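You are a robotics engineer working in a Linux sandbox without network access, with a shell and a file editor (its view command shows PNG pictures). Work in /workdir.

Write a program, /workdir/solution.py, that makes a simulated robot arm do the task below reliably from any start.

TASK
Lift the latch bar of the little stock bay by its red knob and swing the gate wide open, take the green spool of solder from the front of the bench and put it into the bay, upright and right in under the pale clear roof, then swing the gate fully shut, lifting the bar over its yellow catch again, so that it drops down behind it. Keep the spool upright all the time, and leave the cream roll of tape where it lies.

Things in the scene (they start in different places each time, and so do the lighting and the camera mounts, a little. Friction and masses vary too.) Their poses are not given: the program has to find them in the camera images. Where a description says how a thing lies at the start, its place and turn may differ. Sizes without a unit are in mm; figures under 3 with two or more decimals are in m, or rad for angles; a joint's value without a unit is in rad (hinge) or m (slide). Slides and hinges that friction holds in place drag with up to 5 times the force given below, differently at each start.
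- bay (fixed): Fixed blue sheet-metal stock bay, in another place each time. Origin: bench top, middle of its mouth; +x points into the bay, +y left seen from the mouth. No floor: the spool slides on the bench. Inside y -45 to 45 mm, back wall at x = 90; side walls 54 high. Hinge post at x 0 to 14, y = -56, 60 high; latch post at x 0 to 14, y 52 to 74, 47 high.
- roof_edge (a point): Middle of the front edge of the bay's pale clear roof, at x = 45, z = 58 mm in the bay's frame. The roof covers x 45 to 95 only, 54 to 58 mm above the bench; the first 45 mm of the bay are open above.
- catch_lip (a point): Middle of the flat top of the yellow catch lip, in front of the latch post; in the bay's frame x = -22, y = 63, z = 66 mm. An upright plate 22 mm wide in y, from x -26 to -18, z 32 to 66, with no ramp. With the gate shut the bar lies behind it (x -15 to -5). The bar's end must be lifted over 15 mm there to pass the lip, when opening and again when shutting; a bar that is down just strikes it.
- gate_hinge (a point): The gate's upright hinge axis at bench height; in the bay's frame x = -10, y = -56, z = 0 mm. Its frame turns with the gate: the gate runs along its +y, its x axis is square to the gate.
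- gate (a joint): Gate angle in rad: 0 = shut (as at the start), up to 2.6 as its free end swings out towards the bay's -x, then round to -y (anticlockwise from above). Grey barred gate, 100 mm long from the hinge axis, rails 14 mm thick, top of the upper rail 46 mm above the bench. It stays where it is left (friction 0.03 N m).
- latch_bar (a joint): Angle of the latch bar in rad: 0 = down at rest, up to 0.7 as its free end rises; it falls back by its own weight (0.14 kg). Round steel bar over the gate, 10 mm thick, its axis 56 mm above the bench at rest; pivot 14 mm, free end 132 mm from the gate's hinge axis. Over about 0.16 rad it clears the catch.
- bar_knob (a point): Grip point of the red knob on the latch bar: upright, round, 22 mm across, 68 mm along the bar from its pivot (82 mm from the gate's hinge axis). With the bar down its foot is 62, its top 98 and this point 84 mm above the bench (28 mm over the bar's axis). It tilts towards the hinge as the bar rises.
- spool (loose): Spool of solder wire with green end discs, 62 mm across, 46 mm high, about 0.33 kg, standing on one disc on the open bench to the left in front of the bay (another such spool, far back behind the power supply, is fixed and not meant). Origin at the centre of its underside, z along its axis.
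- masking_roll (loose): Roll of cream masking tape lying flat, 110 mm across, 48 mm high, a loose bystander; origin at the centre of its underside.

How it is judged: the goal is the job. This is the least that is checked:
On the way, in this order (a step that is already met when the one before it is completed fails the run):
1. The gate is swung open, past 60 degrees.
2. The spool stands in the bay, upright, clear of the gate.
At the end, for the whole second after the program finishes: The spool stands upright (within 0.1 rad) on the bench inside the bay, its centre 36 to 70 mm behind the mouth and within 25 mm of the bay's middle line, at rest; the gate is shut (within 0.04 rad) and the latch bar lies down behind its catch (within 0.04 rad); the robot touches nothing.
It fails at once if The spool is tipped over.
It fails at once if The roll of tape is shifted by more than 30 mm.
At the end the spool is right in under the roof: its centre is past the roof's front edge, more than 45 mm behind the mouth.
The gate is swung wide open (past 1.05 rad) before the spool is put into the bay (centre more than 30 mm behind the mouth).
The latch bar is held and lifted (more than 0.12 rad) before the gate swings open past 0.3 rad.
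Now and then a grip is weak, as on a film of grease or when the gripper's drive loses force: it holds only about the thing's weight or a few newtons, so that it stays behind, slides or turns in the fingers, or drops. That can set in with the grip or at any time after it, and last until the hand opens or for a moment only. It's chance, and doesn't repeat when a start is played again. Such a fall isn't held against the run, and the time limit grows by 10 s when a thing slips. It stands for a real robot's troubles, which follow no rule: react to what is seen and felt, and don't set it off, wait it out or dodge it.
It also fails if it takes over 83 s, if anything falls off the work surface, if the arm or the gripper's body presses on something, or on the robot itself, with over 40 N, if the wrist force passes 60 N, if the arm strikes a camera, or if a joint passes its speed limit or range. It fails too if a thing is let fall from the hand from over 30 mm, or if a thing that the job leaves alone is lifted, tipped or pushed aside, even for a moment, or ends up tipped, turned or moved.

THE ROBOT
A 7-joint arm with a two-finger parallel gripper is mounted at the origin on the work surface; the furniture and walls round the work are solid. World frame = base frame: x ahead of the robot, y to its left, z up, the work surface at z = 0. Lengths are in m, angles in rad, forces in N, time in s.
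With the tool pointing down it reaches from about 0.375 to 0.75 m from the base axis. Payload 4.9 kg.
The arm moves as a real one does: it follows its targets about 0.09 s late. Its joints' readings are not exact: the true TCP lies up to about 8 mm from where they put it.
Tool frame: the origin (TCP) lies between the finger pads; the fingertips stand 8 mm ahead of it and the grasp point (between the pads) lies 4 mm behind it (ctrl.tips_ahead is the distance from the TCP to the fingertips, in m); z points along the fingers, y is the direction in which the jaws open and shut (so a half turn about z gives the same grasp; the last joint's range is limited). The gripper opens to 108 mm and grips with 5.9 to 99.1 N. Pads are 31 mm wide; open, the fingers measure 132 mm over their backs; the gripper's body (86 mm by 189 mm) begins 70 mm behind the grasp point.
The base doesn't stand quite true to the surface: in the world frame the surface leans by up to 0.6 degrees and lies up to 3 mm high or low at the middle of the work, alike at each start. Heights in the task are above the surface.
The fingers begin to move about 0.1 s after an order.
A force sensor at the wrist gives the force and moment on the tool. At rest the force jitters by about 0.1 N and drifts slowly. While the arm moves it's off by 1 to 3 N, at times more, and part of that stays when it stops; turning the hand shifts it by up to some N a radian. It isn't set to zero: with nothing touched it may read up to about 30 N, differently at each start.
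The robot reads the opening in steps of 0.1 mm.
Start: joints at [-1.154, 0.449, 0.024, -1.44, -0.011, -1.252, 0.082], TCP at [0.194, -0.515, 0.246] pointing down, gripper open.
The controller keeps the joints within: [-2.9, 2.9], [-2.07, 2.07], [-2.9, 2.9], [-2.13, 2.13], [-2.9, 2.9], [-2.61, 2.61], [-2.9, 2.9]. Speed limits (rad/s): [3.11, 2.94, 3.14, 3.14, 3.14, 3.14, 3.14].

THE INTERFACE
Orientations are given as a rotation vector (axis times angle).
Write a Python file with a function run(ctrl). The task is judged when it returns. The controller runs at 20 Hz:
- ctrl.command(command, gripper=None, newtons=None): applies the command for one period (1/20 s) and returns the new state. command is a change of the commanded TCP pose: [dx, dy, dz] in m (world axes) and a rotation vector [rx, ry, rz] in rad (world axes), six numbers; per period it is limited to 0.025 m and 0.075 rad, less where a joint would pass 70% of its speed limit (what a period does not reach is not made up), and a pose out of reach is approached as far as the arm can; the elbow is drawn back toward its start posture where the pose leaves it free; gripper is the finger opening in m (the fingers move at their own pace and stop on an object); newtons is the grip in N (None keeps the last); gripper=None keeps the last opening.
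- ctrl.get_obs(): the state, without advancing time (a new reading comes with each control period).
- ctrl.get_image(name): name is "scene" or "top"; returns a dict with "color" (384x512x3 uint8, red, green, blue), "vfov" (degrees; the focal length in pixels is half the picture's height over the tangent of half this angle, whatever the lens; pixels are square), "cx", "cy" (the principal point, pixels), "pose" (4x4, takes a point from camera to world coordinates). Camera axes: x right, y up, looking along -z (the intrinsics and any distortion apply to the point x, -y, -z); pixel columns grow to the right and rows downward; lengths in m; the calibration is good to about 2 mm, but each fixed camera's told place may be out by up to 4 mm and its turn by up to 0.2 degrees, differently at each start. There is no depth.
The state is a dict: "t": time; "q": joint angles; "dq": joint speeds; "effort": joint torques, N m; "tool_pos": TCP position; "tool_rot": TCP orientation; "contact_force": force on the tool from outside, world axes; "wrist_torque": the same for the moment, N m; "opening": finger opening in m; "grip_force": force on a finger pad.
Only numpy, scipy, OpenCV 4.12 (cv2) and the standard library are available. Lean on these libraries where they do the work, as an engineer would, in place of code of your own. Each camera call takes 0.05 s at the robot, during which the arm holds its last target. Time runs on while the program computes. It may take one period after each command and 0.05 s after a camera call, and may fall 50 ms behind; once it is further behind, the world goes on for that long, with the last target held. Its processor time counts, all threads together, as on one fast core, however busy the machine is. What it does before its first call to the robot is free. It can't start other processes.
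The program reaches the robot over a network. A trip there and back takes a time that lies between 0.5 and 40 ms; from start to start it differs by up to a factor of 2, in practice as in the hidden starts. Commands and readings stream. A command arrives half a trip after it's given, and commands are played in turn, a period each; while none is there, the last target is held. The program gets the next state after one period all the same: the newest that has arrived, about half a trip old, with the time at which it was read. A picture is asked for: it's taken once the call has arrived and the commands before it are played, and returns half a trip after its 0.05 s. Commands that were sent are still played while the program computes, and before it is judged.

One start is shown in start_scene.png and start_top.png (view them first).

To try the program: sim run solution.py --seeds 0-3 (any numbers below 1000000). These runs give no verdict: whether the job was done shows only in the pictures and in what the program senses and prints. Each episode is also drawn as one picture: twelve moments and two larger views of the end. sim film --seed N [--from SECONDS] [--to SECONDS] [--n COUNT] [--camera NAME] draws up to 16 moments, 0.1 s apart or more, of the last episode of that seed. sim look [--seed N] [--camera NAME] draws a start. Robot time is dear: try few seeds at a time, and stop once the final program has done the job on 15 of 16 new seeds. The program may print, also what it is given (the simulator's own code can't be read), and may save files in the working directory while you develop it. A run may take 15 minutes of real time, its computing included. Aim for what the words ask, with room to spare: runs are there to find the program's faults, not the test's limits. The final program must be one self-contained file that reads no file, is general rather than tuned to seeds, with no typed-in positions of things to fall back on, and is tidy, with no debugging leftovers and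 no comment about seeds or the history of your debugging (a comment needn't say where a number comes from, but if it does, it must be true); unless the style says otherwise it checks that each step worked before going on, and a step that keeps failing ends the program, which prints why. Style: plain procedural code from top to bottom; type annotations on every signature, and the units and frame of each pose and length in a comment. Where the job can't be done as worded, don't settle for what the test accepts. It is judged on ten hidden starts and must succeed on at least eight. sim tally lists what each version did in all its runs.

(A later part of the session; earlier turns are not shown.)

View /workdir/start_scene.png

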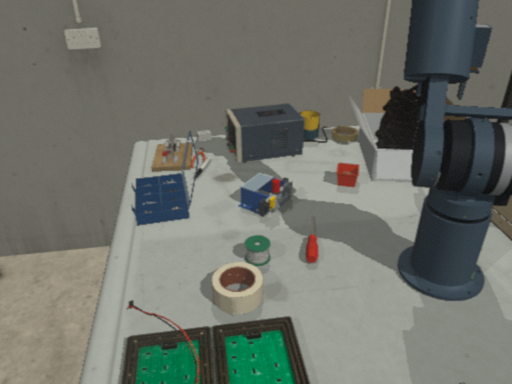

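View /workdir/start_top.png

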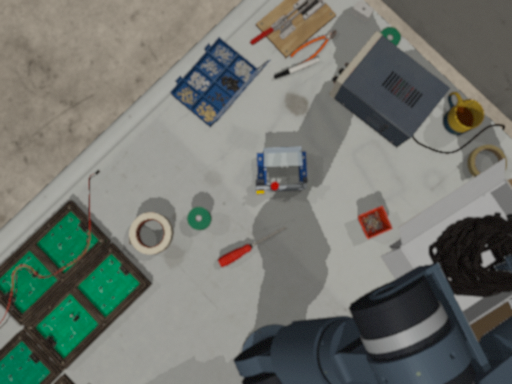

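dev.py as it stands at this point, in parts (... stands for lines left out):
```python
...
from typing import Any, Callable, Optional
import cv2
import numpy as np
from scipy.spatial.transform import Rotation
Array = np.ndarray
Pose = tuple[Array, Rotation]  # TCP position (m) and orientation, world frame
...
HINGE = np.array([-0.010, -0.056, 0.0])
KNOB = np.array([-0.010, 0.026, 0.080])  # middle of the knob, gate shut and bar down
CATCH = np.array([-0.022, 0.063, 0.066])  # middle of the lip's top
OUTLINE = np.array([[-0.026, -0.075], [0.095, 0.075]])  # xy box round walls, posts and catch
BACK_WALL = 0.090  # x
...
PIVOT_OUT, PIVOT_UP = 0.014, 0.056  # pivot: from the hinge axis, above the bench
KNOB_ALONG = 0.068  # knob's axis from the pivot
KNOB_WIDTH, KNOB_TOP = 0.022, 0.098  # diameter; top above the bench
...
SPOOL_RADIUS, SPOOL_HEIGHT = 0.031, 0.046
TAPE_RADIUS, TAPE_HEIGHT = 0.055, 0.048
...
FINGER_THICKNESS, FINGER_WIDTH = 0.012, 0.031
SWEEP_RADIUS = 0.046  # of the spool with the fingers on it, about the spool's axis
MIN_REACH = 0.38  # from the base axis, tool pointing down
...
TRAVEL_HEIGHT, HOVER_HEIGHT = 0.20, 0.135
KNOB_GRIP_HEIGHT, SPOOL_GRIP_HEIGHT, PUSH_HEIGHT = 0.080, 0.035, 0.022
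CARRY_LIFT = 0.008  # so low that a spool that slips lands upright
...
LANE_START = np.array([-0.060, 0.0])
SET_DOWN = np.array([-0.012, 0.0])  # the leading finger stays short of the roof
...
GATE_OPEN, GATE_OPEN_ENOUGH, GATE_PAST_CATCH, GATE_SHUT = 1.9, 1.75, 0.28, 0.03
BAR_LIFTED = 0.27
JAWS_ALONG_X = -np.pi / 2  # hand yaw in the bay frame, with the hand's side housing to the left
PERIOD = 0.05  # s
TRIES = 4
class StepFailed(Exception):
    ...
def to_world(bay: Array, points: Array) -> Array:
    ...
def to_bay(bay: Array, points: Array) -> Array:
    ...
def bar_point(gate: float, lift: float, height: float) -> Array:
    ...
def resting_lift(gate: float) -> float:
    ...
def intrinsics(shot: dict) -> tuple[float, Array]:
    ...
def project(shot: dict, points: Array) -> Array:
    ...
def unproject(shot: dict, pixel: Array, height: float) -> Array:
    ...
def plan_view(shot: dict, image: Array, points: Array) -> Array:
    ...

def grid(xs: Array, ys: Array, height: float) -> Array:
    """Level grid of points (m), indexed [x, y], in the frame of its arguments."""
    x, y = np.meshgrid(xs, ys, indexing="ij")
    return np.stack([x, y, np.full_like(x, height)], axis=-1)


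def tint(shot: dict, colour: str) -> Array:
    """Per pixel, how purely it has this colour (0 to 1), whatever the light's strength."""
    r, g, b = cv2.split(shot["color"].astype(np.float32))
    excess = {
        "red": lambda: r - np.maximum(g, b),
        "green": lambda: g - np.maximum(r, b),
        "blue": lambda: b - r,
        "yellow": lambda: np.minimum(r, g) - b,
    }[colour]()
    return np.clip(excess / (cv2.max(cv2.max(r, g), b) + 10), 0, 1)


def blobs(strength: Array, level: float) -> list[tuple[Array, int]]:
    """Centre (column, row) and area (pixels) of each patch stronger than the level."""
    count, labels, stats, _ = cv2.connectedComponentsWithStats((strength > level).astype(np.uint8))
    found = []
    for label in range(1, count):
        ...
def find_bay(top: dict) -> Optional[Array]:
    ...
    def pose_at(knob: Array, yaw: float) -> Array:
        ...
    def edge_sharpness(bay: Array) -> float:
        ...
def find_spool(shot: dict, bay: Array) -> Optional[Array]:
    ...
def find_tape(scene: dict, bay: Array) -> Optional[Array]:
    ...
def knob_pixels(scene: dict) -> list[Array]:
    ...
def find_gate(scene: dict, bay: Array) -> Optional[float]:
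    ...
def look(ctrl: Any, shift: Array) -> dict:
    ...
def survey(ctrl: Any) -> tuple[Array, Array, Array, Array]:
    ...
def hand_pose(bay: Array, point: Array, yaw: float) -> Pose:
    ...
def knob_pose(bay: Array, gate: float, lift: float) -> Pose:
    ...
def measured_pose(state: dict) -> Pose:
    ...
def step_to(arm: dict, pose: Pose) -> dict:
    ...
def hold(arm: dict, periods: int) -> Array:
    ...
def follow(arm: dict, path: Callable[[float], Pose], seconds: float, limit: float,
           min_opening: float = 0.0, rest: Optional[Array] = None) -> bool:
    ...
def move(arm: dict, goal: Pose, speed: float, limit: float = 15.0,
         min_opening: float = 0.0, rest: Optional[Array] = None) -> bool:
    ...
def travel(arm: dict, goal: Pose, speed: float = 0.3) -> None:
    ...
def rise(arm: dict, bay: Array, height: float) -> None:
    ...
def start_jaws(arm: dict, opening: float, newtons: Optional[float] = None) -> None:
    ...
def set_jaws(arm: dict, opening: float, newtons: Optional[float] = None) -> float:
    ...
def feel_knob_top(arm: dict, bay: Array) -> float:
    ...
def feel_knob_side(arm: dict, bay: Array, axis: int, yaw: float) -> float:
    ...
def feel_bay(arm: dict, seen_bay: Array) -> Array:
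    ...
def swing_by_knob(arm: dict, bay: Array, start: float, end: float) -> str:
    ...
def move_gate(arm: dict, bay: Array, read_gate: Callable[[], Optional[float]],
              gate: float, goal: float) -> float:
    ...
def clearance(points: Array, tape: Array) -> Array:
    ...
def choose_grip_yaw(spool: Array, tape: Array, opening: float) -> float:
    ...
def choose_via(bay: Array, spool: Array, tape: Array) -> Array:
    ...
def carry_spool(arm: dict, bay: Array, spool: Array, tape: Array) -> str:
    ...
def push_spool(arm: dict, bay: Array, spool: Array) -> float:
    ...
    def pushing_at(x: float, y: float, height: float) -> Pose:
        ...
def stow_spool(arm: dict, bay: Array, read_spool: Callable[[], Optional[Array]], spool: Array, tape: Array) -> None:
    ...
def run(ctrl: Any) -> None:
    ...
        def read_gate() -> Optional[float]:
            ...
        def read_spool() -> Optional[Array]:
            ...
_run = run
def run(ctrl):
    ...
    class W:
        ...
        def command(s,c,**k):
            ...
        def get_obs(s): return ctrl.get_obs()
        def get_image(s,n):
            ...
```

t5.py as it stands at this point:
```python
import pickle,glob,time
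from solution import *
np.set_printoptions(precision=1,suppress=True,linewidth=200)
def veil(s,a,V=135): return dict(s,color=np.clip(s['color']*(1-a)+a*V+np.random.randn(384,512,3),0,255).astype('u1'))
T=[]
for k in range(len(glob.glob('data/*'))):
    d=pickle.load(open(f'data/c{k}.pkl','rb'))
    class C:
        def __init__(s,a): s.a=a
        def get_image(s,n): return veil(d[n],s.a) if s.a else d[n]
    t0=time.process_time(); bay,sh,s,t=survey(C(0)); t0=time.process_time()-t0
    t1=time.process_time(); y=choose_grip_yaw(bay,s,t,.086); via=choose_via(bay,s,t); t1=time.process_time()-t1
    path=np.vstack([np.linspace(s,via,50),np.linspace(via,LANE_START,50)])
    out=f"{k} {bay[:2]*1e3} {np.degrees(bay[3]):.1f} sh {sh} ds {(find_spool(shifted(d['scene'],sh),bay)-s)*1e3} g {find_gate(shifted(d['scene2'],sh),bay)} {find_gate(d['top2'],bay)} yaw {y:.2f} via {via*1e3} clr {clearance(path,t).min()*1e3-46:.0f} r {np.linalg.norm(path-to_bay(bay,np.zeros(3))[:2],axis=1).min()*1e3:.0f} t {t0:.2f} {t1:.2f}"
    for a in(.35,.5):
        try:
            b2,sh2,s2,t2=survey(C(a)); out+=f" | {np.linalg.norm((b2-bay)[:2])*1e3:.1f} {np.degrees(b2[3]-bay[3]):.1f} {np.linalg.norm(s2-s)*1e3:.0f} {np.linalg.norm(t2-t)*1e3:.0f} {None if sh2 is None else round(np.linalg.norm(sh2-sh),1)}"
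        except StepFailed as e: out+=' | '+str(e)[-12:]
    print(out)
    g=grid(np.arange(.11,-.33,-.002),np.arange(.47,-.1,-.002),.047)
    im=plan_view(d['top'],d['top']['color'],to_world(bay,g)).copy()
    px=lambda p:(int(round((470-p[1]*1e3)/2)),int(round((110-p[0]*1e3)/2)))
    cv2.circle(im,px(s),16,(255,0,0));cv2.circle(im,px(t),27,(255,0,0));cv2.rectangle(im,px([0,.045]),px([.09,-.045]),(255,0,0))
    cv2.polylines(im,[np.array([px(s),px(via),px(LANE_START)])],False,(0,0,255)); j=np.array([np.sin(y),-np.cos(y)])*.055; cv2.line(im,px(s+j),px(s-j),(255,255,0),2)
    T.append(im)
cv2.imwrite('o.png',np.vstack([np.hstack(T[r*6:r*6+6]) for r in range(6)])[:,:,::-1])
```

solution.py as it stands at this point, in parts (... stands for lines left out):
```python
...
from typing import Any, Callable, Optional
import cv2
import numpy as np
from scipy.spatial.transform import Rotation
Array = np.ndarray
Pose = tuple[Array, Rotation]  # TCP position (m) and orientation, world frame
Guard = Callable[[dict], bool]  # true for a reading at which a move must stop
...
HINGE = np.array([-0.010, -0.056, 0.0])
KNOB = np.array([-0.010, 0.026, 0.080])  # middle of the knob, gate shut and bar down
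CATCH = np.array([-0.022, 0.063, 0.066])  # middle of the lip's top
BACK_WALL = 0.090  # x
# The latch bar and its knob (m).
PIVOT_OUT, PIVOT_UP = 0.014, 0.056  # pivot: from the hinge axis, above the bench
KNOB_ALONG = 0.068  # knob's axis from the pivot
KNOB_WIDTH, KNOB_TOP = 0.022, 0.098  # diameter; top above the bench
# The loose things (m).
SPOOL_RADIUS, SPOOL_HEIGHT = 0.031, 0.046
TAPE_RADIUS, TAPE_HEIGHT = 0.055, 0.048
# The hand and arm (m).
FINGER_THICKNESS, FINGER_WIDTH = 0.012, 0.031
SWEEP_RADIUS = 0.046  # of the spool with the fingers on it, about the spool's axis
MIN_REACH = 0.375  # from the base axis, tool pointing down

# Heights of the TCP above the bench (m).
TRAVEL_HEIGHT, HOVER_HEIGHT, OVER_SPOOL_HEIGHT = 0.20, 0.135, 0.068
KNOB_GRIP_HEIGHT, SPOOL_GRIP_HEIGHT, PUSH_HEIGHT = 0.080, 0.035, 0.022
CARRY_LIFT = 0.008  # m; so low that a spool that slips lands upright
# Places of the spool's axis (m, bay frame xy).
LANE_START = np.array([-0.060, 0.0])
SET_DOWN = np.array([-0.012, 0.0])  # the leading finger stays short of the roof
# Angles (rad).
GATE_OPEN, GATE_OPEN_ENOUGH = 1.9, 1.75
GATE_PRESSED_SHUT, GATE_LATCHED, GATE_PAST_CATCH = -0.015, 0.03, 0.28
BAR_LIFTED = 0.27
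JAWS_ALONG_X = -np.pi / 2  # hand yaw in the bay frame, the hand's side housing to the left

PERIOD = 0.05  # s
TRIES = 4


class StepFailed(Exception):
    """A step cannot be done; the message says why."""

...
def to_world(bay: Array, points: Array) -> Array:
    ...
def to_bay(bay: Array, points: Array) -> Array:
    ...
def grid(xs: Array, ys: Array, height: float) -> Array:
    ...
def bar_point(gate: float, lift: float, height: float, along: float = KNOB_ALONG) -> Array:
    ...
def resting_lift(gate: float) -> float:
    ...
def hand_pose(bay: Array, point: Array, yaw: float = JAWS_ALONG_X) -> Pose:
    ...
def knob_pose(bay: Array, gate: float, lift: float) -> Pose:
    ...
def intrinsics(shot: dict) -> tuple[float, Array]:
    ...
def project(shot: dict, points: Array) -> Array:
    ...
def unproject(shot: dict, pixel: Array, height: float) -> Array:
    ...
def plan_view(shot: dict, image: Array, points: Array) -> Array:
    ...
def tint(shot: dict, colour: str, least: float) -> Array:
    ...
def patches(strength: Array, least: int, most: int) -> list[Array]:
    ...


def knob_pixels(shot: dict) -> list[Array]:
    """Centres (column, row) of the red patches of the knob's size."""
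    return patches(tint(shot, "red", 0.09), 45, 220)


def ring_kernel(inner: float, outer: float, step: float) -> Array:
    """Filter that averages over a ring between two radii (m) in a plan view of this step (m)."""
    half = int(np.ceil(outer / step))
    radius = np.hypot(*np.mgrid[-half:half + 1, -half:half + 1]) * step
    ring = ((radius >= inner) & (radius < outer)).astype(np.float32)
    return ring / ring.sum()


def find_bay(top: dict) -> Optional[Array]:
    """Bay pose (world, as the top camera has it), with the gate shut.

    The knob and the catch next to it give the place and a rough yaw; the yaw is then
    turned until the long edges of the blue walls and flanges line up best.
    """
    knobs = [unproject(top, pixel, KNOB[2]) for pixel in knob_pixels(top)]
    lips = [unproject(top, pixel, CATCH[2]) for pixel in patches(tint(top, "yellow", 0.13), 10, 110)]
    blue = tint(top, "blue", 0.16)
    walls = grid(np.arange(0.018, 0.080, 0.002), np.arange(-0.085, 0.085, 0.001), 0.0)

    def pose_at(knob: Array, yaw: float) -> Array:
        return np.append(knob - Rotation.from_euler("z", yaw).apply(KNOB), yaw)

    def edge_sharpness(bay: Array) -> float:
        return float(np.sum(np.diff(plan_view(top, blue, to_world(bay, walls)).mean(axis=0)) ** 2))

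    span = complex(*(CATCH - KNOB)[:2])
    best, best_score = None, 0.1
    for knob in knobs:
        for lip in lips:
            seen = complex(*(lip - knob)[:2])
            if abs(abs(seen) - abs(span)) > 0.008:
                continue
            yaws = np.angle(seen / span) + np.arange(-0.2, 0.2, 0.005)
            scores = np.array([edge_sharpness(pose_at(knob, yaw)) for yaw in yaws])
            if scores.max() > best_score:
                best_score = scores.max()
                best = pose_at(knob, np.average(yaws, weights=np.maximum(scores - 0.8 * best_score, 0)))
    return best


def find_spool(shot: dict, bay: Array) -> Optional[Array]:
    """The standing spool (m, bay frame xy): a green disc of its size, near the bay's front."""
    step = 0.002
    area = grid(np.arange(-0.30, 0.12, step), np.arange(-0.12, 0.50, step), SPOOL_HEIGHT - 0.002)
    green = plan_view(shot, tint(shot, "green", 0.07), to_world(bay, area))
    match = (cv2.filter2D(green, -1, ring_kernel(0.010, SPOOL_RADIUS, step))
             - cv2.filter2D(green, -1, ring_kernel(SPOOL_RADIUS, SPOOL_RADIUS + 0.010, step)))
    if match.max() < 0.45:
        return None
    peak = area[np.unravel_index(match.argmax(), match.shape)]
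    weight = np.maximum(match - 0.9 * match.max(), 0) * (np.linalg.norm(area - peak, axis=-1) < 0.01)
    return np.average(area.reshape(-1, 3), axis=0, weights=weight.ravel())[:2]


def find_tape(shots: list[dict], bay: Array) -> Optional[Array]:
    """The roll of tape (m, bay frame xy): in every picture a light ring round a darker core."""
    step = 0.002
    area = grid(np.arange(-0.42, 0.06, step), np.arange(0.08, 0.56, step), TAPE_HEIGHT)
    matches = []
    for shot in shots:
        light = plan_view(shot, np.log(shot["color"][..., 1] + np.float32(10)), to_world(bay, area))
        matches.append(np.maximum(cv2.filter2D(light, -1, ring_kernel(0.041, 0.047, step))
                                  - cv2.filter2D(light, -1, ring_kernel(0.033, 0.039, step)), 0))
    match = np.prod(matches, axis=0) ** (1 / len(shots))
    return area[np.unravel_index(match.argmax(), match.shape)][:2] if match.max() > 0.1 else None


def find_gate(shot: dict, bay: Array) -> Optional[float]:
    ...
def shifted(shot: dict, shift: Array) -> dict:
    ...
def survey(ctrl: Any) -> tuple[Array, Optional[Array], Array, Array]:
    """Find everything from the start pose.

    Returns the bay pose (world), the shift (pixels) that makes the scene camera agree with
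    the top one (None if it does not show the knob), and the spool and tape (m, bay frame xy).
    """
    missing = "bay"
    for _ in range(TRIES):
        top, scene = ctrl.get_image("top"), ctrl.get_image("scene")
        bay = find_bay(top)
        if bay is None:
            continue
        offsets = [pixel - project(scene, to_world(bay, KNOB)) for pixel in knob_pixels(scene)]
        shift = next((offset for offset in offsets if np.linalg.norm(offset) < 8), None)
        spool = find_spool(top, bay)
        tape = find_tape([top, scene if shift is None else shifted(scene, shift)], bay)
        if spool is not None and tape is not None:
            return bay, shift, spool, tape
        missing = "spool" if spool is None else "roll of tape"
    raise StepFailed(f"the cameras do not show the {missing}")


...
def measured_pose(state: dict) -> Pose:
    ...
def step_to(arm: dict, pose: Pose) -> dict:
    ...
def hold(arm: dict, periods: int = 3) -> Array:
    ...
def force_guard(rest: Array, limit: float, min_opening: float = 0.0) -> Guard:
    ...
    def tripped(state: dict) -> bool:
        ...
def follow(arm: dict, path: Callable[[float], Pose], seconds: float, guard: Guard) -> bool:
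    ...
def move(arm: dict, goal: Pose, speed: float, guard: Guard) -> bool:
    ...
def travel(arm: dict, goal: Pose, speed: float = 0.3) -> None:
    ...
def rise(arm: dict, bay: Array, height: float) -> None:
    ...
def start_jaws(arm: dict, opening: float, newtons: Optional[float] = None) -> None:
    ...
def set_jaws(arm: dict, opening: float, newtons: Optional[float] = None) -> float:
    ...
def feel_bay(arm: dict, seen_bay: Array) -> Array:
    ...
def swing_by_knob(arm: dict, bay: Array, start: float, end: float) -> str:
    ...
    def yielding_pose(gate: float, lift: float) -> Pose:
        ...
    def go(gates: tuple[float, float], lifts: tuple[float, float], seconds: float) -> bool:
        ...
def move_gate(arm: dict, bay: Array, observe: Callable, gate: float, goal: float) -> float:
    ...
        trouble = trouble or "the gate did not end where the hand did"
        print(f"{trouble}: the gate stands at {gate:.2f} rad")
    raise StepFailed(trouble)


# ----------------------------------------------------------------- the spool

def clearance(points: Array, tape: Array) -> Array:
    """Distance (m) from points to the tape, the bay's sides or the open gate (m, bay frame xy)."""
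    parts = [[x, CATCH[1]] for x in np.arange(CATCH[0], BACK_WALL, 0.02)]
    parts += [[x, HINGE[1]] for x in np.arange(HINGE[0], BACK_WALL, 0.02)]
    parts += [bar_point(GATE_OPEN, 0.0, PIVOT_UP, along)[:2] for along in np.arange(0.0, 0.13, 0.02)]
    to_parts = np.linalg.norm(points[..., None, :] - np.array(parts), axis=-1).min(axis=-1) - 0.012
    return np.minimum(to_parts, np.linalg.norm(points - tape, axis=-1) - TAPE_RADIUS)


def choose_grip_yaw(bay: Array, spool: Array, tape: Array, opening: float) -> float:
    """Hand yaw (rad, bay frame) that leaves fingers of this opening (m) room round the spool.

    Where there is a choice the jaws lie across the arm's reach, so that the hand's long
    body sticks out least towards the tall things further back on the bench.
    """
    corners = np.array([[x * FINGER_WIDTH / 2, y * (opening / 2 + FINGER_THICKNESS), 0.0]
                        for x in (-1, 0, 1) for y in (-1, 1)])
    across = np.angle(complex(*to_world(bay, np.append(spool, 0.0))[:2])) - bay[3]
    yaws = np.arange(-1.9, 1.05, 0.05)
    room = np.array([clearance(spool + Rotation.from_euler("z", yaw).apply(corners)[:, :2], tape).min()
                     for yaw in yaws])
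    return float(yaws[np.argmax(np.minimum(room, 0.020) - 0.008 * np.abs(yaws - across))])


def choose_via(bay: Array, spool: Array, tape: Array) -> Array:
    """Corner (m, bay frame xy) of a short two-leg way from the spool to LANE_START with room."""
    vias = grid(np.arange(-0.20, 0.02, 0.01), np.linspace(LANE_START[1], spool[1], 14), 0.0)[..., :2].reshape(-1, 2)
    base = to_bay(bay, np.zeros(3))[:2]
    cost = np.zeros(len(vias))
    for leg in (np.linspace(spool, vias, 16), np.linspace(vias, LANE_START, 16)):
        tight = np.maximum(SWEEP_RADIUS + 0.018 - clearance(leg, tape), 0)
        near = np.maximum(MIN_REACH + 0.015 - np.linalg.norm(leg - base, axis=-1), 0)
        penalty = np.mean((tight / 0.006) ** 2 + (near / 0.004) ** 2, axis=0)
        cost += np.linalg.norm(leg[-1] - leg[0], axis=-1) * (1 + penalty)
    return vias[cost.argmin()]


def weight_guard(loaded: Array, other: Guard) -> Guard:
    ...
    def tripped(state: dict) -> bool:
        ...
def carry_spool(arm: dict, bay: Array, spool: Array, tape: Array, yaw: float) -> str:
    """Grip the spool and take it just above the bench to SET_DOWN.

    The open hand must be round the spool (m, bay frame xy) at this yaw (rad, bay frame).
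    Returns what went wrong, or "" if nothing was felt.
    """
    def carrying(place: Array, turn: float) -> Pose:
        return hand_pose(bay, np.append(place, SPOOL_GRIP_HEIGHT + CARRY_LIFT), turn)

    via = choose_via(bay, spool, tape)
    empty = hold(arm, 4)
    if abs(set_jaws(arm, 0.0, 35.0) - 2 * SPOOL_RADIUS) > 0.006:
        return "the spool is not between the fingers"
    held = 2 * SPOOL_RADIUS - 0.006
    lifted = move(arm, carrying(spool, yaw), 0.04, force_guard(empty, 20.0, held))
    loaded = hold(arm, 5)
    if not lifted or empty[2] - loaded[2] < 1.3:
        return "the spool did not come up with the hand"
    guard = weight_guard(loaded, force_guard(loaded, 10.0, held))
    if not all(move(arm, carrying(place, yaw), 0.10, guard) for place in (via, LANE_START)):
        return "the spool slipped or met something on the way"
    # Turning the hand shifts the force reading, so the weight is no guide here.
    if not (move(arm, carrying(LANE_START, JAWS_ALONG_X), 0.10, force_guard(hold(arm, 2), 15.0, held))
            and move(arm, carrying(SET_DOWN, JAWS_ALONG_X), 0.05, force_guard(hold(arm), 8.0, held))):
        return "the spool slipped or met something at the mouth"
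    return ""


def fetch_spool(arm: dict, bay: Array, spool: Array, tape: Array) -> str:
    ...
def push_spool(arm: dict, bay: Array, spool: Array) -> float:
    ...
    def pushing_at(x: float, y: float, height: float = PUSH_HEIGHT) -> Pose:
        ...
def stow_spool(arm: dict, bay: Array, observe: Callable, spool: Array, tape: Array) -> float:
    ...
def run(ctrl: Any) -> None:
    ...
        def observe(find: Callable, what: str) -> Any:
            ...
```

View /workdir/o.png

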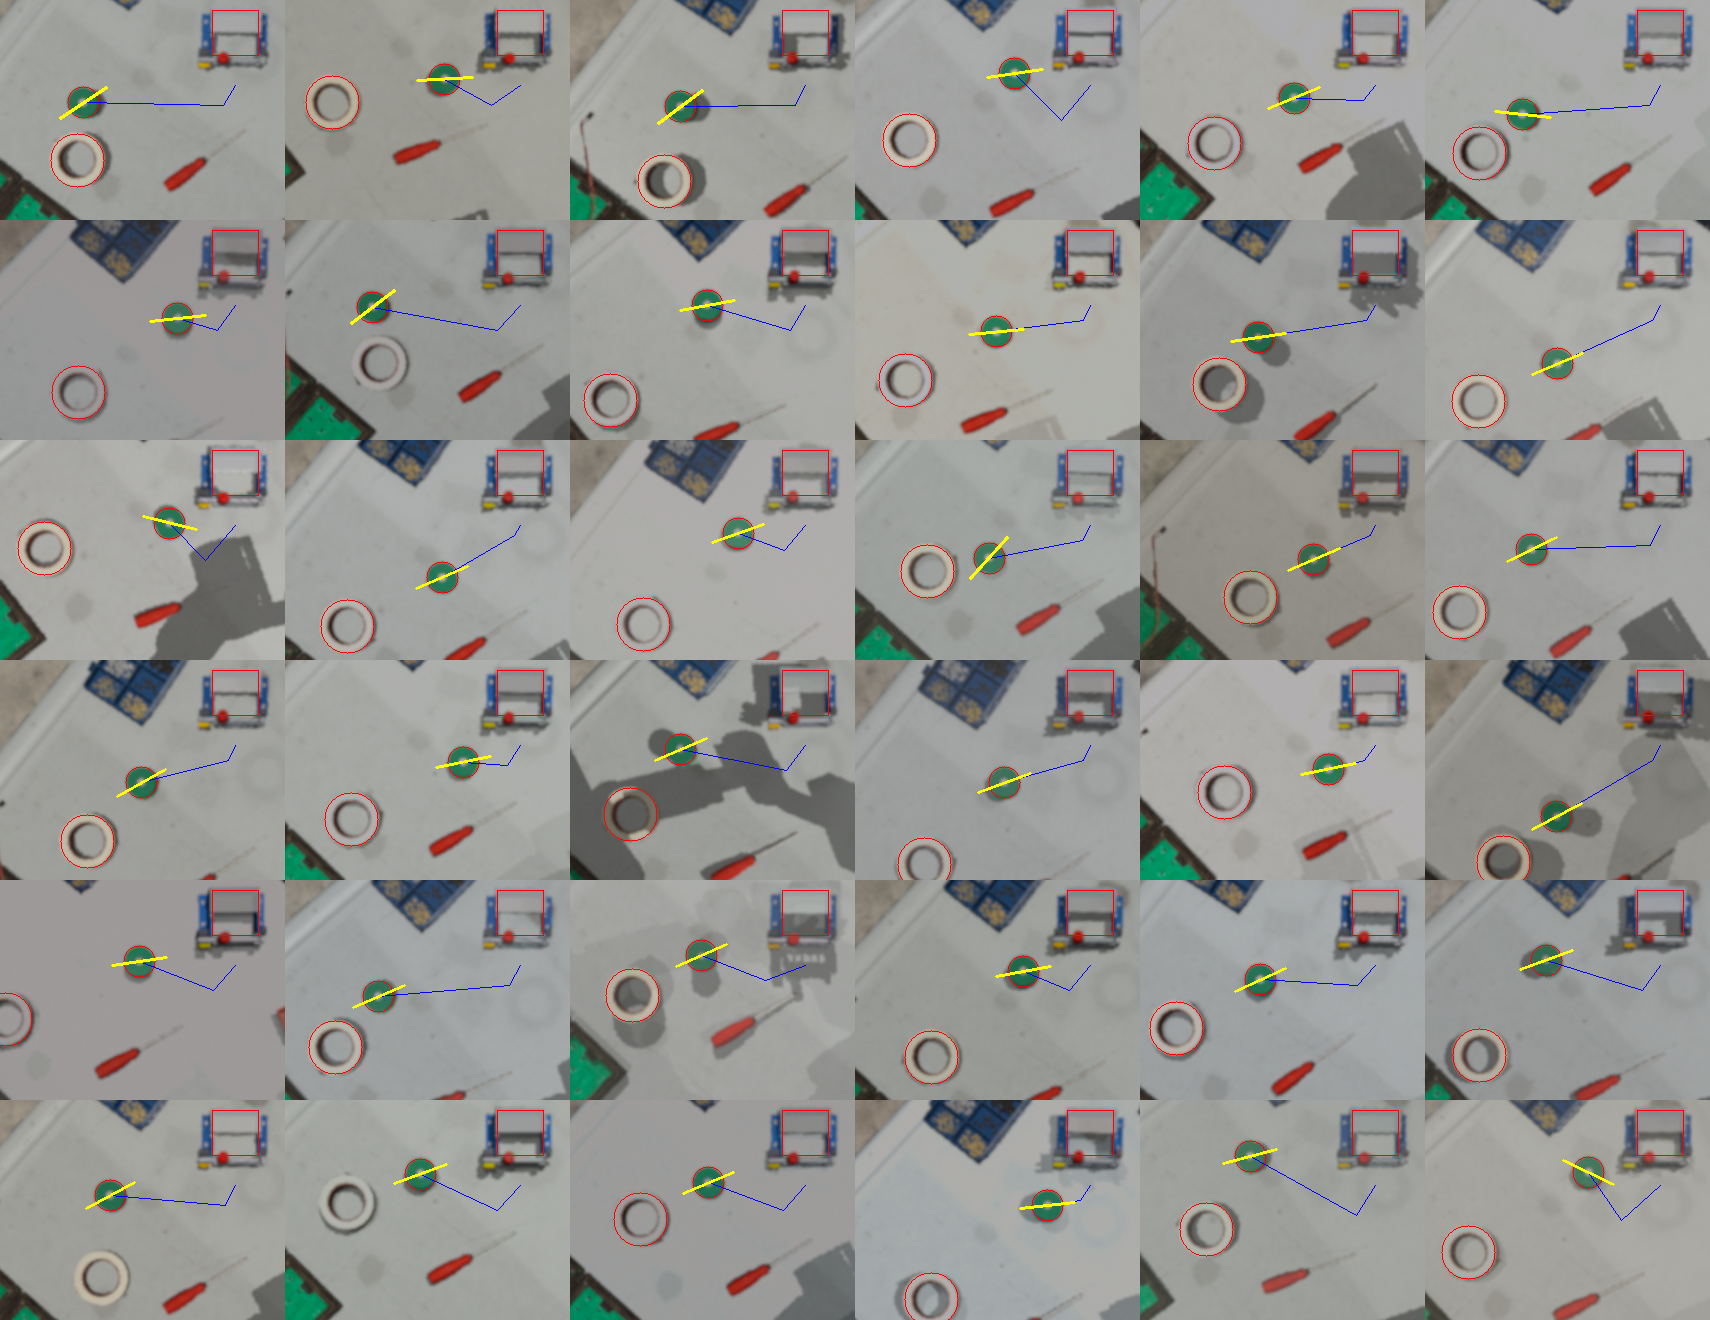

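```bash
cd /workdir; python3 - <<'E'
import re
s=open('solution.py').read()
def rep(name,new):
    global s
    m=re.search(r'def '+name+r'\(.*?\n\n\n',s,re.S); s=s[:m.start()]+new.strip('\n')+('\n\n\n' if new.strip() else '')+s[m.end():]
rep('tint','''
def tint(shot: dict, colour: str) -> Array:
    """Per pixel, how purely it has this colour (up to 1; 0 or less for other colours).

    The light's strength and colour cast are divided out; most of the picture's middle is grey.
    """
    grey = np.median(shot["color"][96:288:4, 128:384:4], axis=(0, 1))
    r, g, b = cv2.split(shot["color"] * (grey.mean() / grey).astype(np.float32))
    excess = {"red": r - cv2.max(g, b), "green": g - cv2.max(r, b),
              "blue": b - r, "yellow": cv2.min(r, g) - b}[colour]
    return excess / (cv2.max(cv2.max(r, g), b) + 10)
''')
rep('patches','''
def patches(purity: Array, level: float, least: int, most: int) -> list[Array]:
    """Centres (column, row) of the patches purer than `level` whose area (pixels) is in this range."""
    count, labels, stats, _ = cv2.connectedComponentsWithStats((purity > level).astype(np.uint8))
    centres = []
    for label in range(1, count):
        left, top, width, height, area = stats[label]
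        if least <= area <= most:
            box = np.s_[top:top + height, left:left + width]
            moments = cv2.moments(np.clip(purity[box] / level - 1, 0, 1) * (labels[box] == label))
            centres.append(np.array([moments["m10"], moments["m01"]]) / moments["m00"] + [left, top])
    return centres
''')
s=s.replace('patches(tint(shot, "red", 0.09), 45, 220)','patches(tint(shot, "red"), 0.10, 45, 220)')
s=s.replace('patches(tint(top, "yellow", 0.13), 10, 110)','patches(tint(top, "yellow"), 0.13, 10, 110)').replace('tint(top, "blue", 0.16)','np.maximum(tint(top, "blue"), 0)').replace("None, 0.1\n","None, 0.005\n")
rep('ring_kernel','''
def circle_match(view: Array, radius: float, faint: float) -> Array:
    """Per place in a plan view, the share of a circle (radius in m) across which it rises outwards.

    Only the direction of an edge counts, unless its rise per step is as small as `faint`.
    """
    half = int(radius / PLAN_STEP) + 3
    offsets = np.mgrid[-half:half + 1, -half:half + 1] * PLAN_STEP
    distance = np.hypot(*offsets) + 1e-9
    ring = np.maximum(1 - np.abs(distance - radius) / (2 * PLAN_STEP), 0)
    slopes = np.array(np.gradient(cv2.GaussianBlur(view, (0, 0), 0.8)))
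    slopes /= np.hypot(*slopes) + faint
    return sum(cv2.filter2D(slope, -1, (ring * offset / distance / ring.sum()).astype(np.float32))
               for slope, offset in zip(slopes, offsets))


def best_place(match: Array, area: Array, least: float) -> Optional[Array]:
    """Place (m, xy in the grid's frame) of a match's peak, or None if that is under `least`."""
    if match.max() < least:
        return None
    peak = area[np.unravel_index(match.argmax(), match.shape)]
    weight = np.maximum(match - 0.8 * match.max(), 0) * (np.linalg.norm(area - peak, axis=-1) < 0.008)
    return np.average(area.reshape(-1, 3), axis=0, weights=weight.ravel())[:2]
''')
rep('find_spool','''
def find_spool(shot: dict, bay: Array) -> Optional[Array]:
    """The standing spool (m, bay frame xy): a green disc of its size, near the bay's front."""
    area = grid(np.arange(-0.32, 0.12, PLAN_STEP), np.arange(-0.14, 0.46, PLAN_STEP), SPOOL_HEIGHT - 0.002)
    green = plan_view(shot, np.maximum(tint(shot, "green"), 0), to_world(bay, area))
    return best_place(circle_match(-green, SPOOL_RADIUS, 0.01), area, 0.38)
''')
rep('find_tape','''
def find_tape(shots: list[dict], bay: Array) -> Optional[Array]:
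    """The roll of tape (m, bay frame xy): in every picture a light ring round a dark core."""
    area = grid(np.arange(-0.44, 0.08, PLAN_STEP), np.arange(0.08, 0.58, PLAN_STEP), TAPE_HEIGHT)
    views = [plan_view(shot, shot["color"][..., 1].astype(np.float32), to_world(bay, area)) for shot in shots]
    return best_place(np.mean([circle_match(view, TAPE_CORE_RADIUS, 1.5) for view in views], axis=0), area, 0.35)
''')
s=s.replace("TAPE_RADIUS, TAPE_HEIGHT = 0.055, 0.048","TAPE_RADIUS, TAPE_CORE_RADIUS, TAPE_HEIGHT = 0.055, 0.039, 0.048")
s=s.replace("PERIOD = 0.05","PLAN_STEP = 0.002  # m per pixel of a plan view\nPERIOD = 0.05")
s=s.replace("SWEEP_RADIUS = 0.046  # of the spool with the fingers on it, about the spool's axis\n","")
rep('clearance','''
def clearance(points: Array, tape: Array) -> Array:
    """Distance (m) from points to the tape, the bay's sides or the open gate (m, bay frame xy)."""
    circles = [[*tape, TAPE_RADIUS]]  # x, y, radius
    circles += [[CATCH[0], CATCH[1] + y, 0.006] for y in (-0.007, 0.0, 0.007)]
    circles += [[x, y, 0.013] for x in np.arange(0.006, BACK_WALL, 0.025) for y in (CATCH[1], HINGE[1])]
    circles += [[*bar_point(GATE_OPEN, 0.0, PIVOT_UP, along)[:2], 0.013] for along in np.arange(-0.01, 0.13, 0.025)]
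    return np.min([np.hypot(points[..., 0] - x, points[..., 1] - y) - radius for x, y, radius in circles], axis=0)


def finger_corners(yaw: float, opening: float) -> Array:
    """Outer corners of the fingers from the TCP (m, bay frame xy) at a yaw (rad) and opening (m)."""
    corners = [[x * FINGER_WIDTH / 2, y * (opening / 2 + FINGER_THICKNESS), 0.0] for x in (-1, 1) for y in (-1, 1)]
    return Rotation.from_euler("z", yaw).apply(corners)[:, :2]
''')
a=s.index("    corners = np.array([[x * FINGER"); b=s.index("    across =")
s=s[:a]+s[b:]
s=s.replace('''clearance(spool + Rotation.from_euler("z", yaw).apply(corners)[:, :2], tape).min()
                     for yaw in yaws])''','''clearance(spool + finger_corners(yaw, opening), tape).min() for yaw in yaws])''')
s=s.replace('''def choose_via(bay: Array, spool: Array, tape: Array) -> Array:
    """Corner (m, bay frame xy) of a short two-leg way from the spool to LANE_START with room."""''','''def choose_via(bay: Array, spool: Array, tape: Array, yaw: float) -> Array:
    """Corner (m, bay frame xy) of a short two-leg way to LANE_START with room for spool and fingers."""''')
s=s.replace('''        tight = np.maximum(SWEEP_RADIUS + 0.018 - clearance(leg, tape), 0)
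''','''        room = np.minimum(clearance(leg, tape) - SPOOL_RADIUS, clearance(leg[..., None, :] + corners, tape).min(axis=-1))
        tight = np.maximum(0.020 - room, 0)
''').replace('''    base = to_bay(bay, np.zeros(3))[:2]
''','''    base, corners = to_bay(bay, np.zeros(3))[:2], finger_corners(yaw, 2 * SPOOL_RADIUS)
''').replace("choose_via(bay, spool, tape)","choose_via(bay, spool, tape, yaw)")
open('solution.py','w').write(s)
t=open('t5.py').read()
t=t.replace("choose_via(bay,s,t)","choose_via(bay,s,t,y)").replace("clearance(path,t).min()*1e3-46","min(clearance(path,t).min()-.031,clearance(path[:,None]+finger_corners(y,.062),t).min())*1e3")
t=t.replace("T=[]","""T=[]
import solution; _b=solution.best_place; Q=[]
def bp(m,a,l):
    p=a[np.unravel_index(m.argmax(),m.shape)]; Q.append((round(float(m.max()),2),round(float(m[np.linalg.norm(a-p,axis=-1)>.025].max()),2))); return _b(m,a,l)
solution.best_place=bp""").replace("    print(out)","    print(out,Q[:3],Q[-2:]); Q.clear()").replace(" t {t0:.2f} {t1:.2f}"," {t1:.2f}")
open('t5.py','w').write(t)
E
python3 t5.py
```

View /workdir/o.png

```text
0 [501.1 -23. ] -5.4 sh [2.6 0.9] ds [-0.1  1.7] g 0.0 0.0 yaw 0.55 via [-90.   70.8] clr 12 r 422 0.03 | 0.2 -0.2 1 1 0.2 | 0.1 -0.2 1 1 0.2 [(0.82, 0.34), (0.89, 0.41), (0.8, 0.26)] [(0.67, 0.28), (0.81, 0.34)]
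1 [492.2 -65.9] 8.5 sh [-0.7 -0.3] ds [ 1.8 -3.1] g 0.0 0.0 yaw 0.05 via [-90.   70.1] clr 11 r 393 0.02 | 0.5 -0.6 1 4 0.1 | 0.7 -0.8 2 5 0.2 [(0.82, 0.11), (0.92, 0.42), (0.81, 0.32)] [(0.66, 0.1), (0.86, 0.34)]
2 [562.6  32.9] -4.2 sh [0.8 2.5] ds [1.1 2.6] g 0.0 0.0 yaw 0.60 via [-90.   58.5] clr 11 r 487 0.03 | 0.4 -0.2 0 1 0.2 | 0.4 0.2 2 2 0.3 [(0.81, 0.4), (0.88, 0.47), (0.83, 0.43)] [(0.65, 0.36), (0.8, 0.39)]
3 [575.4 -44.4] 3.3 sh [-1.3 -0.7] ds [1.5 0.9] g 0.0 0.0 yaw 0.15 via [-100.    93.4] clr 12 r 472 0.02 | 0.2 0.0 0 0 0.2 | 0.3 -0.2 1 2 0.2 [(0.82, 0.13), (0.85, 0.42), (0.8, 0.26)] [(0.68, 0.11), (0.77, 0.34)]
4 [474.7 -10.2] -2.5 sh [-1.5 -1.2] ds [0.7 1.3] g 0.0 0.0 yaw 0.40 via [-80.   49.8] clr 15 r 399 0.02 | 0.3 -0.5 1 3 0.2 | 0.3 -0.3 1 2 0.4 [(0.83, 0.4), (0.85, 0.43), (0.82, 0.35)] [(0.69, 0.34), (0.78, 0.36)]
5 [506.3 -19.1] -5.9 sh [-1.3 -1.5] ds [-0.6  2.7] g 0.0 0.0 yaw -0.15 via [-80.   21.2] clr 12 r 429 0.02 | 0.1 0.1 1 0 0.2 | 0.2 -0.0 0 1 0.4 [(0.83, 0.45), (0.83, 0.38), (0.81, 0.22)] [(0.69, 0.4), (0.73, 0.33)]
6 [633.1 -50.8] -0.5 sh [-0.7 -0.9] ds [4.2 0.3] g 0.0 0.0 yaw 0.15 via [-80.   44.1] clr 12 r 551 0.02 | 0.2 -0.7 2 5 0.1 | 0.4 -0.9 2 6 0.1 [(0.78, 0.12), (0.86, 0.42), (0.79, 0.32)] [(0.62, 0.1), (0.78, 0.36)]
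7 [492.5  10.2] -3.0 sh [1.3 0.7] ds [-0.3  3.8] g 0.0 0.0 yaw 0.65 via [-90.   45.5] clr 11 r 409 0.02 | 0.1 -0.5 2 3 0.1 | 0.0 -0.6 3 4 0.6 [(0.82, 0.38), (0.81, 0.43), (0.82, 0.39)] [(0.67, 0.28), (0.7, 0.35)]
8 [613.3 -38.9] 6.9 sh [1.8 0.5] ds [1.  2.1] g 0.0 0.0 yaw 0.15 via [-90.   60.9] clr 12 r 517 0.02 | 0.5 -0.7 2 6 0.1 | 0.5 -1.3 4 10 0.2 [(0.82, 0.12), (0.84, 0.54), (0.82, 0.34)] [(0.67, 0.1), (0.77, 0.47)]
9 [581.8 -78.5] 5.8 sh [-1.3 -1.6] ds [1.5 0.7] g 0.0 0.0 yaw 0.10 via [-70.   14.5] clr 11 r 462 0.02 | 0.5 -1.6 6 12 0.2 | 0.7 -2.3 8 17 0.3 [(0.83, 0.12), (0.86, 0.49), (0.79, 0.28)] [(0.68, 0.11), (0.77, 0.39)]
10 [556.3 -52.1] -5.5 sh [-0.7 -0.1] ds [2.9 1.7] g 0.0 0.0 yaw 0.10 via [-70.   18.3] clr 11 r 482 0.02 | 0.2 -0.3 1 2 0.2 | 0.1 -0.5 2 3 0.2 [(0.82, 0.13), (0.91, 0.37), (0.81, 0.12)] [(0.65, 0.11), (0.85, 0.33)]
11 [589.3 -78.2] -4.0 sh [ 0.5 -0.5] ds [1.  0.1] g 0.0 0.0 yaw 0.40 via [-70.  16.] clr 15 r 452 0.02 | 0.3 -0.6 3 5 0.1 | 0.3 -0.7 3 6 0.3 [(0.79, 0.11), (0.9, 0.47), (0.78, 0.29)] [(0.64, 0.09), (0.81, 0.39)]
12 [528.9 -15.5] 8.3 sh [-0.2 -0.8] ds [ 2.8 -1.1] g 0.0 0.0 yaw -0.20 via [-90.   61.2] clr 13 r 432 0.02 | 0.7 -1.3 3 8 0.1 | 0.8 -1.6 3 10 0.2 [(0.82, 0.43), (0.91, 0.45), (0.73, 0.17)] [(0.68, 0.35), (0.84, 0.37)]
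13 [578.2 -30.6] -3.5 sh [ 1.1 -2.1] ds [-2.   3.7] g 0.0 0.0 yaw 0.40 via [-70.   12.5] clr 15 r 451 0.02 | 0.7 -1.1 3 7 2.1 | 0.9 -1.5 5 11 None [(0.82, 0.11), (0.79, 0.41), (0.82, 0.35)] [(0.68, 0.1), (0.84, 0.37)]
14 [603.7 -26.8] -6.7 sh [2.2 0.4] ds [ 4.9 -0.7] g 0.0 0.0 yaw 0.35 via [-80.   41.6] clr 15 r 530 0.02 | 0.4 -0.1 0 1 0.1 | 0.5 -0.3 1 2 0.1 [(0.79, 0.1), (0.89, 0.47), (0.8, 0.36)] [(0.63, 0.09), (0.83, 0.37)]
15 [520.   -8.1] -2.2 sh [ 1.7 -0.5] ds [0.1 2.6] g 0.0 0.0 yaw 0.85 via [-80.   31.3] clr 12 r 437 0.02 | 0.1 -0.4 2 2 0.1 | 0.3 -0.2 1 2 0.1 [(0.8, 0.34), (0.87, 0.47), (0.83, 0.37)] [(0.63, 0.27), (0.8, 0.39)]
16 [543.7  46.9] -1.7 sh [-2.1 -0.7] ds [2.3 0.3] g 0.0 0.0 yaw 0.40 via [-70.  19.] clr 15 r 454 0.02 | 0.2 0.1 1 1 0.2 | 0.3 -0.0 0 1 0.1 [(0.8, 0.47), (0.91, 0.46), (0.83, 0.37)] [(0.61, 0.37), (0.84, 0.39)]
17 [547.6 -98.8] -5.4 sh [ 1.6 -0.5] ds [0.6 1.2] g 0.0 0.0 yaw 0.45 via [-80.   39.8] clr 14 r 471 0.02 | 0.7 -1.9 9 14 0.1 | 0.8 -2.0 9 15 0.2 [(0.78, 0.12), (0.87, 0.41), (0.82, 0.36)] [(0.63, 0.1), (0.81, 0.35)]
18 [615.6  -8.7] -3.7 sh [ 2.  -0.1] ds [2.5 1.5] g 0.0 0.0 yaw 0.45 via [-70.   14.9] clr 14 r 533 0.02 | 0.4 -0.2 1 1 0.2 | 0.5 0.1 1 1 0.1 [(0.82, 0.13), (0.9, 0.43), (0.79, 0.34)] [(0.66, 0.12), (0.83, 0.37)]
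19 [519.6 -40.9] -0.6 sh [-1.7  1.2] ds [2.5 0.5] g 0.0 0.0 yaw 0.20 via [-70.   17.8] clr 13 r 436 0.02 | 0.2 -0.4 1 3 0.1 | 0.4 -0.5 1 3 0.2 [(0.83, 0.16), (0.86, 0.42), (0.82, 0.31)] [(0.67, 0.16), (0.79, 0.36)]
20 [583.3 -42.8] 2.1 sh [ 0.4 -0.5] ds [3.6 0.4] g 0.0 0.0 yaw 0.35 via [-90.   77.3] clr 15 r 492 0.02 | 0.1 -0.2 1 1 0.1 | 0.1 -0.0 1 0 0.1 [(0.79, 0.14), (0.84, 0.34), (0.8, 0.28)] [(0.64, 0.11), (0.76, 0.3)]
21 [622.1 -49.8] -5.8 sh [ 1.4 -1.2] ds [ 2.6 -0.9] g 0.0 0.0 yaw 0.35 via [-70.   13.4] clr 15 r 525 0.02 | 0.4 0.2 0 1 0.3 | 0.6 0.1 0 1 0.3 [(0.78, 0.11), (0.92, 0.57), (0.82, 0.31)] [(0.61, 0.09), (0.87, 0.48)]
22 [537.9  12.2] 4.0 sh [0.8 1.7] ds [ 0.9 -0.1] g 0.0 0.0 yaw 0.15 via [-70.   22.6] clr 12 r 439 0.02 | 0.1 0.3 1 2 0.3 | 0.1 0.2 1 1 0.6 [(0.83, 0.42), (0.87, 0.38), (0.78, 0.29)] [(0.69, 0.36), (0.75, 0.33)]
23 [615.2 -28.6] -3.9 sh [0.8 0.7] ds [0.5 1.8] g 0.0 0.0 yaw 0.50 via [-70.   16.3] clr 12 r 476 0.02 | 0.2 -0.4 2 3 0.2 | 0.1 -0.6 3 5 0.3 [(0.82, 0.13), (0.92, 0.42), (0.81, 0.36)] [(0.64, 0.12), (0.85, 0.33)]
24 [ 523.5 -126.9] -0.5 sh [-0.3 -1.4] ds [-0.1  1.2] g 0.0 0.0 yaw 0.15 via [-90.   59.2] clr 12 r 439 0.02 | 0.8 -1.8 6 15 0.1 | 0.8 -1.9 6 16 0.2 [(0.82, 0.15), (0.87, 0.52), (0.81, 0.33)] [(0.67, 0.1), (0.81, 0.43)]
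25 [620.3 -20.3] 5.6 sh [-1.4  1.5] ds [1.5 1.8] g 0.0 0.0 yaw 0.40 via [-80.  44.] clr 15 r 524 0.02 | 0.2 -0.4 2 3 0.2 | 0.0 -0.3 2 2 0.3 [(0.8, 0.13), (0.91, 0.4), (0.83, 0.32)] [(0.64, 0.1), (0.82, 0.32)]
26 [460.5 -43.9] -1.0 sh [1.7 0.9] ds [2.3 0.6] g 0.0 0.0 yaw 0.40 via [-80.   96.2] clr 12 r 386 0.02 | 0.5 -0.1 0 1 0.0 | 0.3 -0.5 1 3 0.1 [(0.78, 0.46), (0.92, 0.46), (0.82, 0.35)] [(0.6, 0.36), (0.85, 0.37)]
27 [604.3  -8.2] -0.4 sh [-0.2  1.5] ds [3.1 0.6] g 0.0 0.0 yaw 0.20 via [-80.   52.4] clr 13 r 527 0.02 | 0.1 -0.9 2 6 0.1 | 0.0 -1.0 2 7 0.1 [(0.83, 0.12), (0.9, 0.51), (0.81, 0.33)] [(0.67, 0.09), (0.83, 0.42)]
28 [538.2 -86.7] -4.5 sh [1.1 1.2] ds [ 2.8 -0.2] g 0.0 0.0 yaw 0.40 via [-80.   35.9] clr 15 r 463 0.02 | 1.1 -2.3 9 17 0.2 | 1.2 -2.5 9 18 0.4 [(0.83, 0.12), (0.92, 0.59), (0.78, 0.29)] [(0.69, 0.11), (0.85, 0.48)]
29 [581.1 -12.3] 3.5 sh [-1.9 -0.5] ds [3.3 1.6] g 0.0 0.0 yaw 0.35 via [-90.   70.7] clr 15 r 490 0.02 | 0.2 -0.0 0 0 0.2 | 0.5 -0.2 1 1 0.2 [(0.78, 0.26), (0.92, 0.55), (0.82, 0.35)] [(0.6, 0.17), (0.85, 0.47)]
30 [552.2  -9.9] -1.7 sh [-0.1 -2.4] ds [3.6 1.7] g 0.0 0.0 yaw 0.50 via [-90.   58.2] clr 12 r 467 0.02 | 0.1 -0.2 1 2 0.1 | 0.4 -0.5 2 3 0.2 [(0.82, 0.25), (0.91, 0.42), (0.82, 0.4)] [(0.65, 0.19), (0.85, 0.35)]
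31 [504.9 -32.1] 1.2 sh [ 1.3 -0.9] ds [0.9 0.2] g 0.0 0.0 yaw 0.30 via [-90.   76.8] clr 15 r 416 0.02 | 0.2 -0.7 2 5 0.4 | 0.1 -0.9 3 6 1.0 [(0.83, 0.4), (0.92, 0.56), (0.79, 0.28)] [(0.69, 0.36), (0.83, 0.43)]
32 [517.7 -12.9] -2.2 sh [ 2.4 -1.2] ds [1.2 0.7] g 0.0 0.0 yaw 0.40 via [-90.   74.8] clr 15 r 436 0.02 | 0.8 -0.9 2 5 0.3 | 0.5 -0.8 2 5 0.3 [(0.82, 0.35), (0.88, 0.43), (0.82, 0.32)] [(0.68, 0.32), (0.8, 0.38)]
33 [624.3 -48.2] -1.2 sh [ 2.5 -0.5] ds [ 3.5 -0.7] g 0.0 0.0 yaw 0.10 via [-70.   20.2] clr 11 r 528 0.02 | 0.2 -0.0 0 1 0.3 | 0.2 -0.2 0 1 0.5 [(0.82, 0.12), (0.92, 0.4), (0.76, 0.27)] [(0.68, 0.11), (0.86, 0.34)]
34 [546.8 -35.7] 8.2 sh [ 1.3 -1.8] ds [ 1.6 -0.1] g 0.0 0.0 yaw 0.25 via [-90.  77.] clr 15 r 448 0.02 | 0.2 -0.0 1 0 0.2 | 0.2 -0.6 3 4 0.1 [(0.77, 0.17), (0.91, 0.41), (0.82, 0.32)] [(0.58, 0.21), (0.84, 0.35)]
35 [583.  -53.4] 2.4 sh [-2.8 -0.5] ds [ 1.3 -0.2] g 0.0 0.0 yaw 0.15 via [-100.    99.4] clr 12 r 481 0.02 | 0.4 0.0 0 1 0.3 | 0.7 -0.1 1 1 0.4 [(0.79, 0.12), (0.89, 0.53), (0.77, 0.27)] [(0.61, 0.1), (0.79, 0.43)]
```

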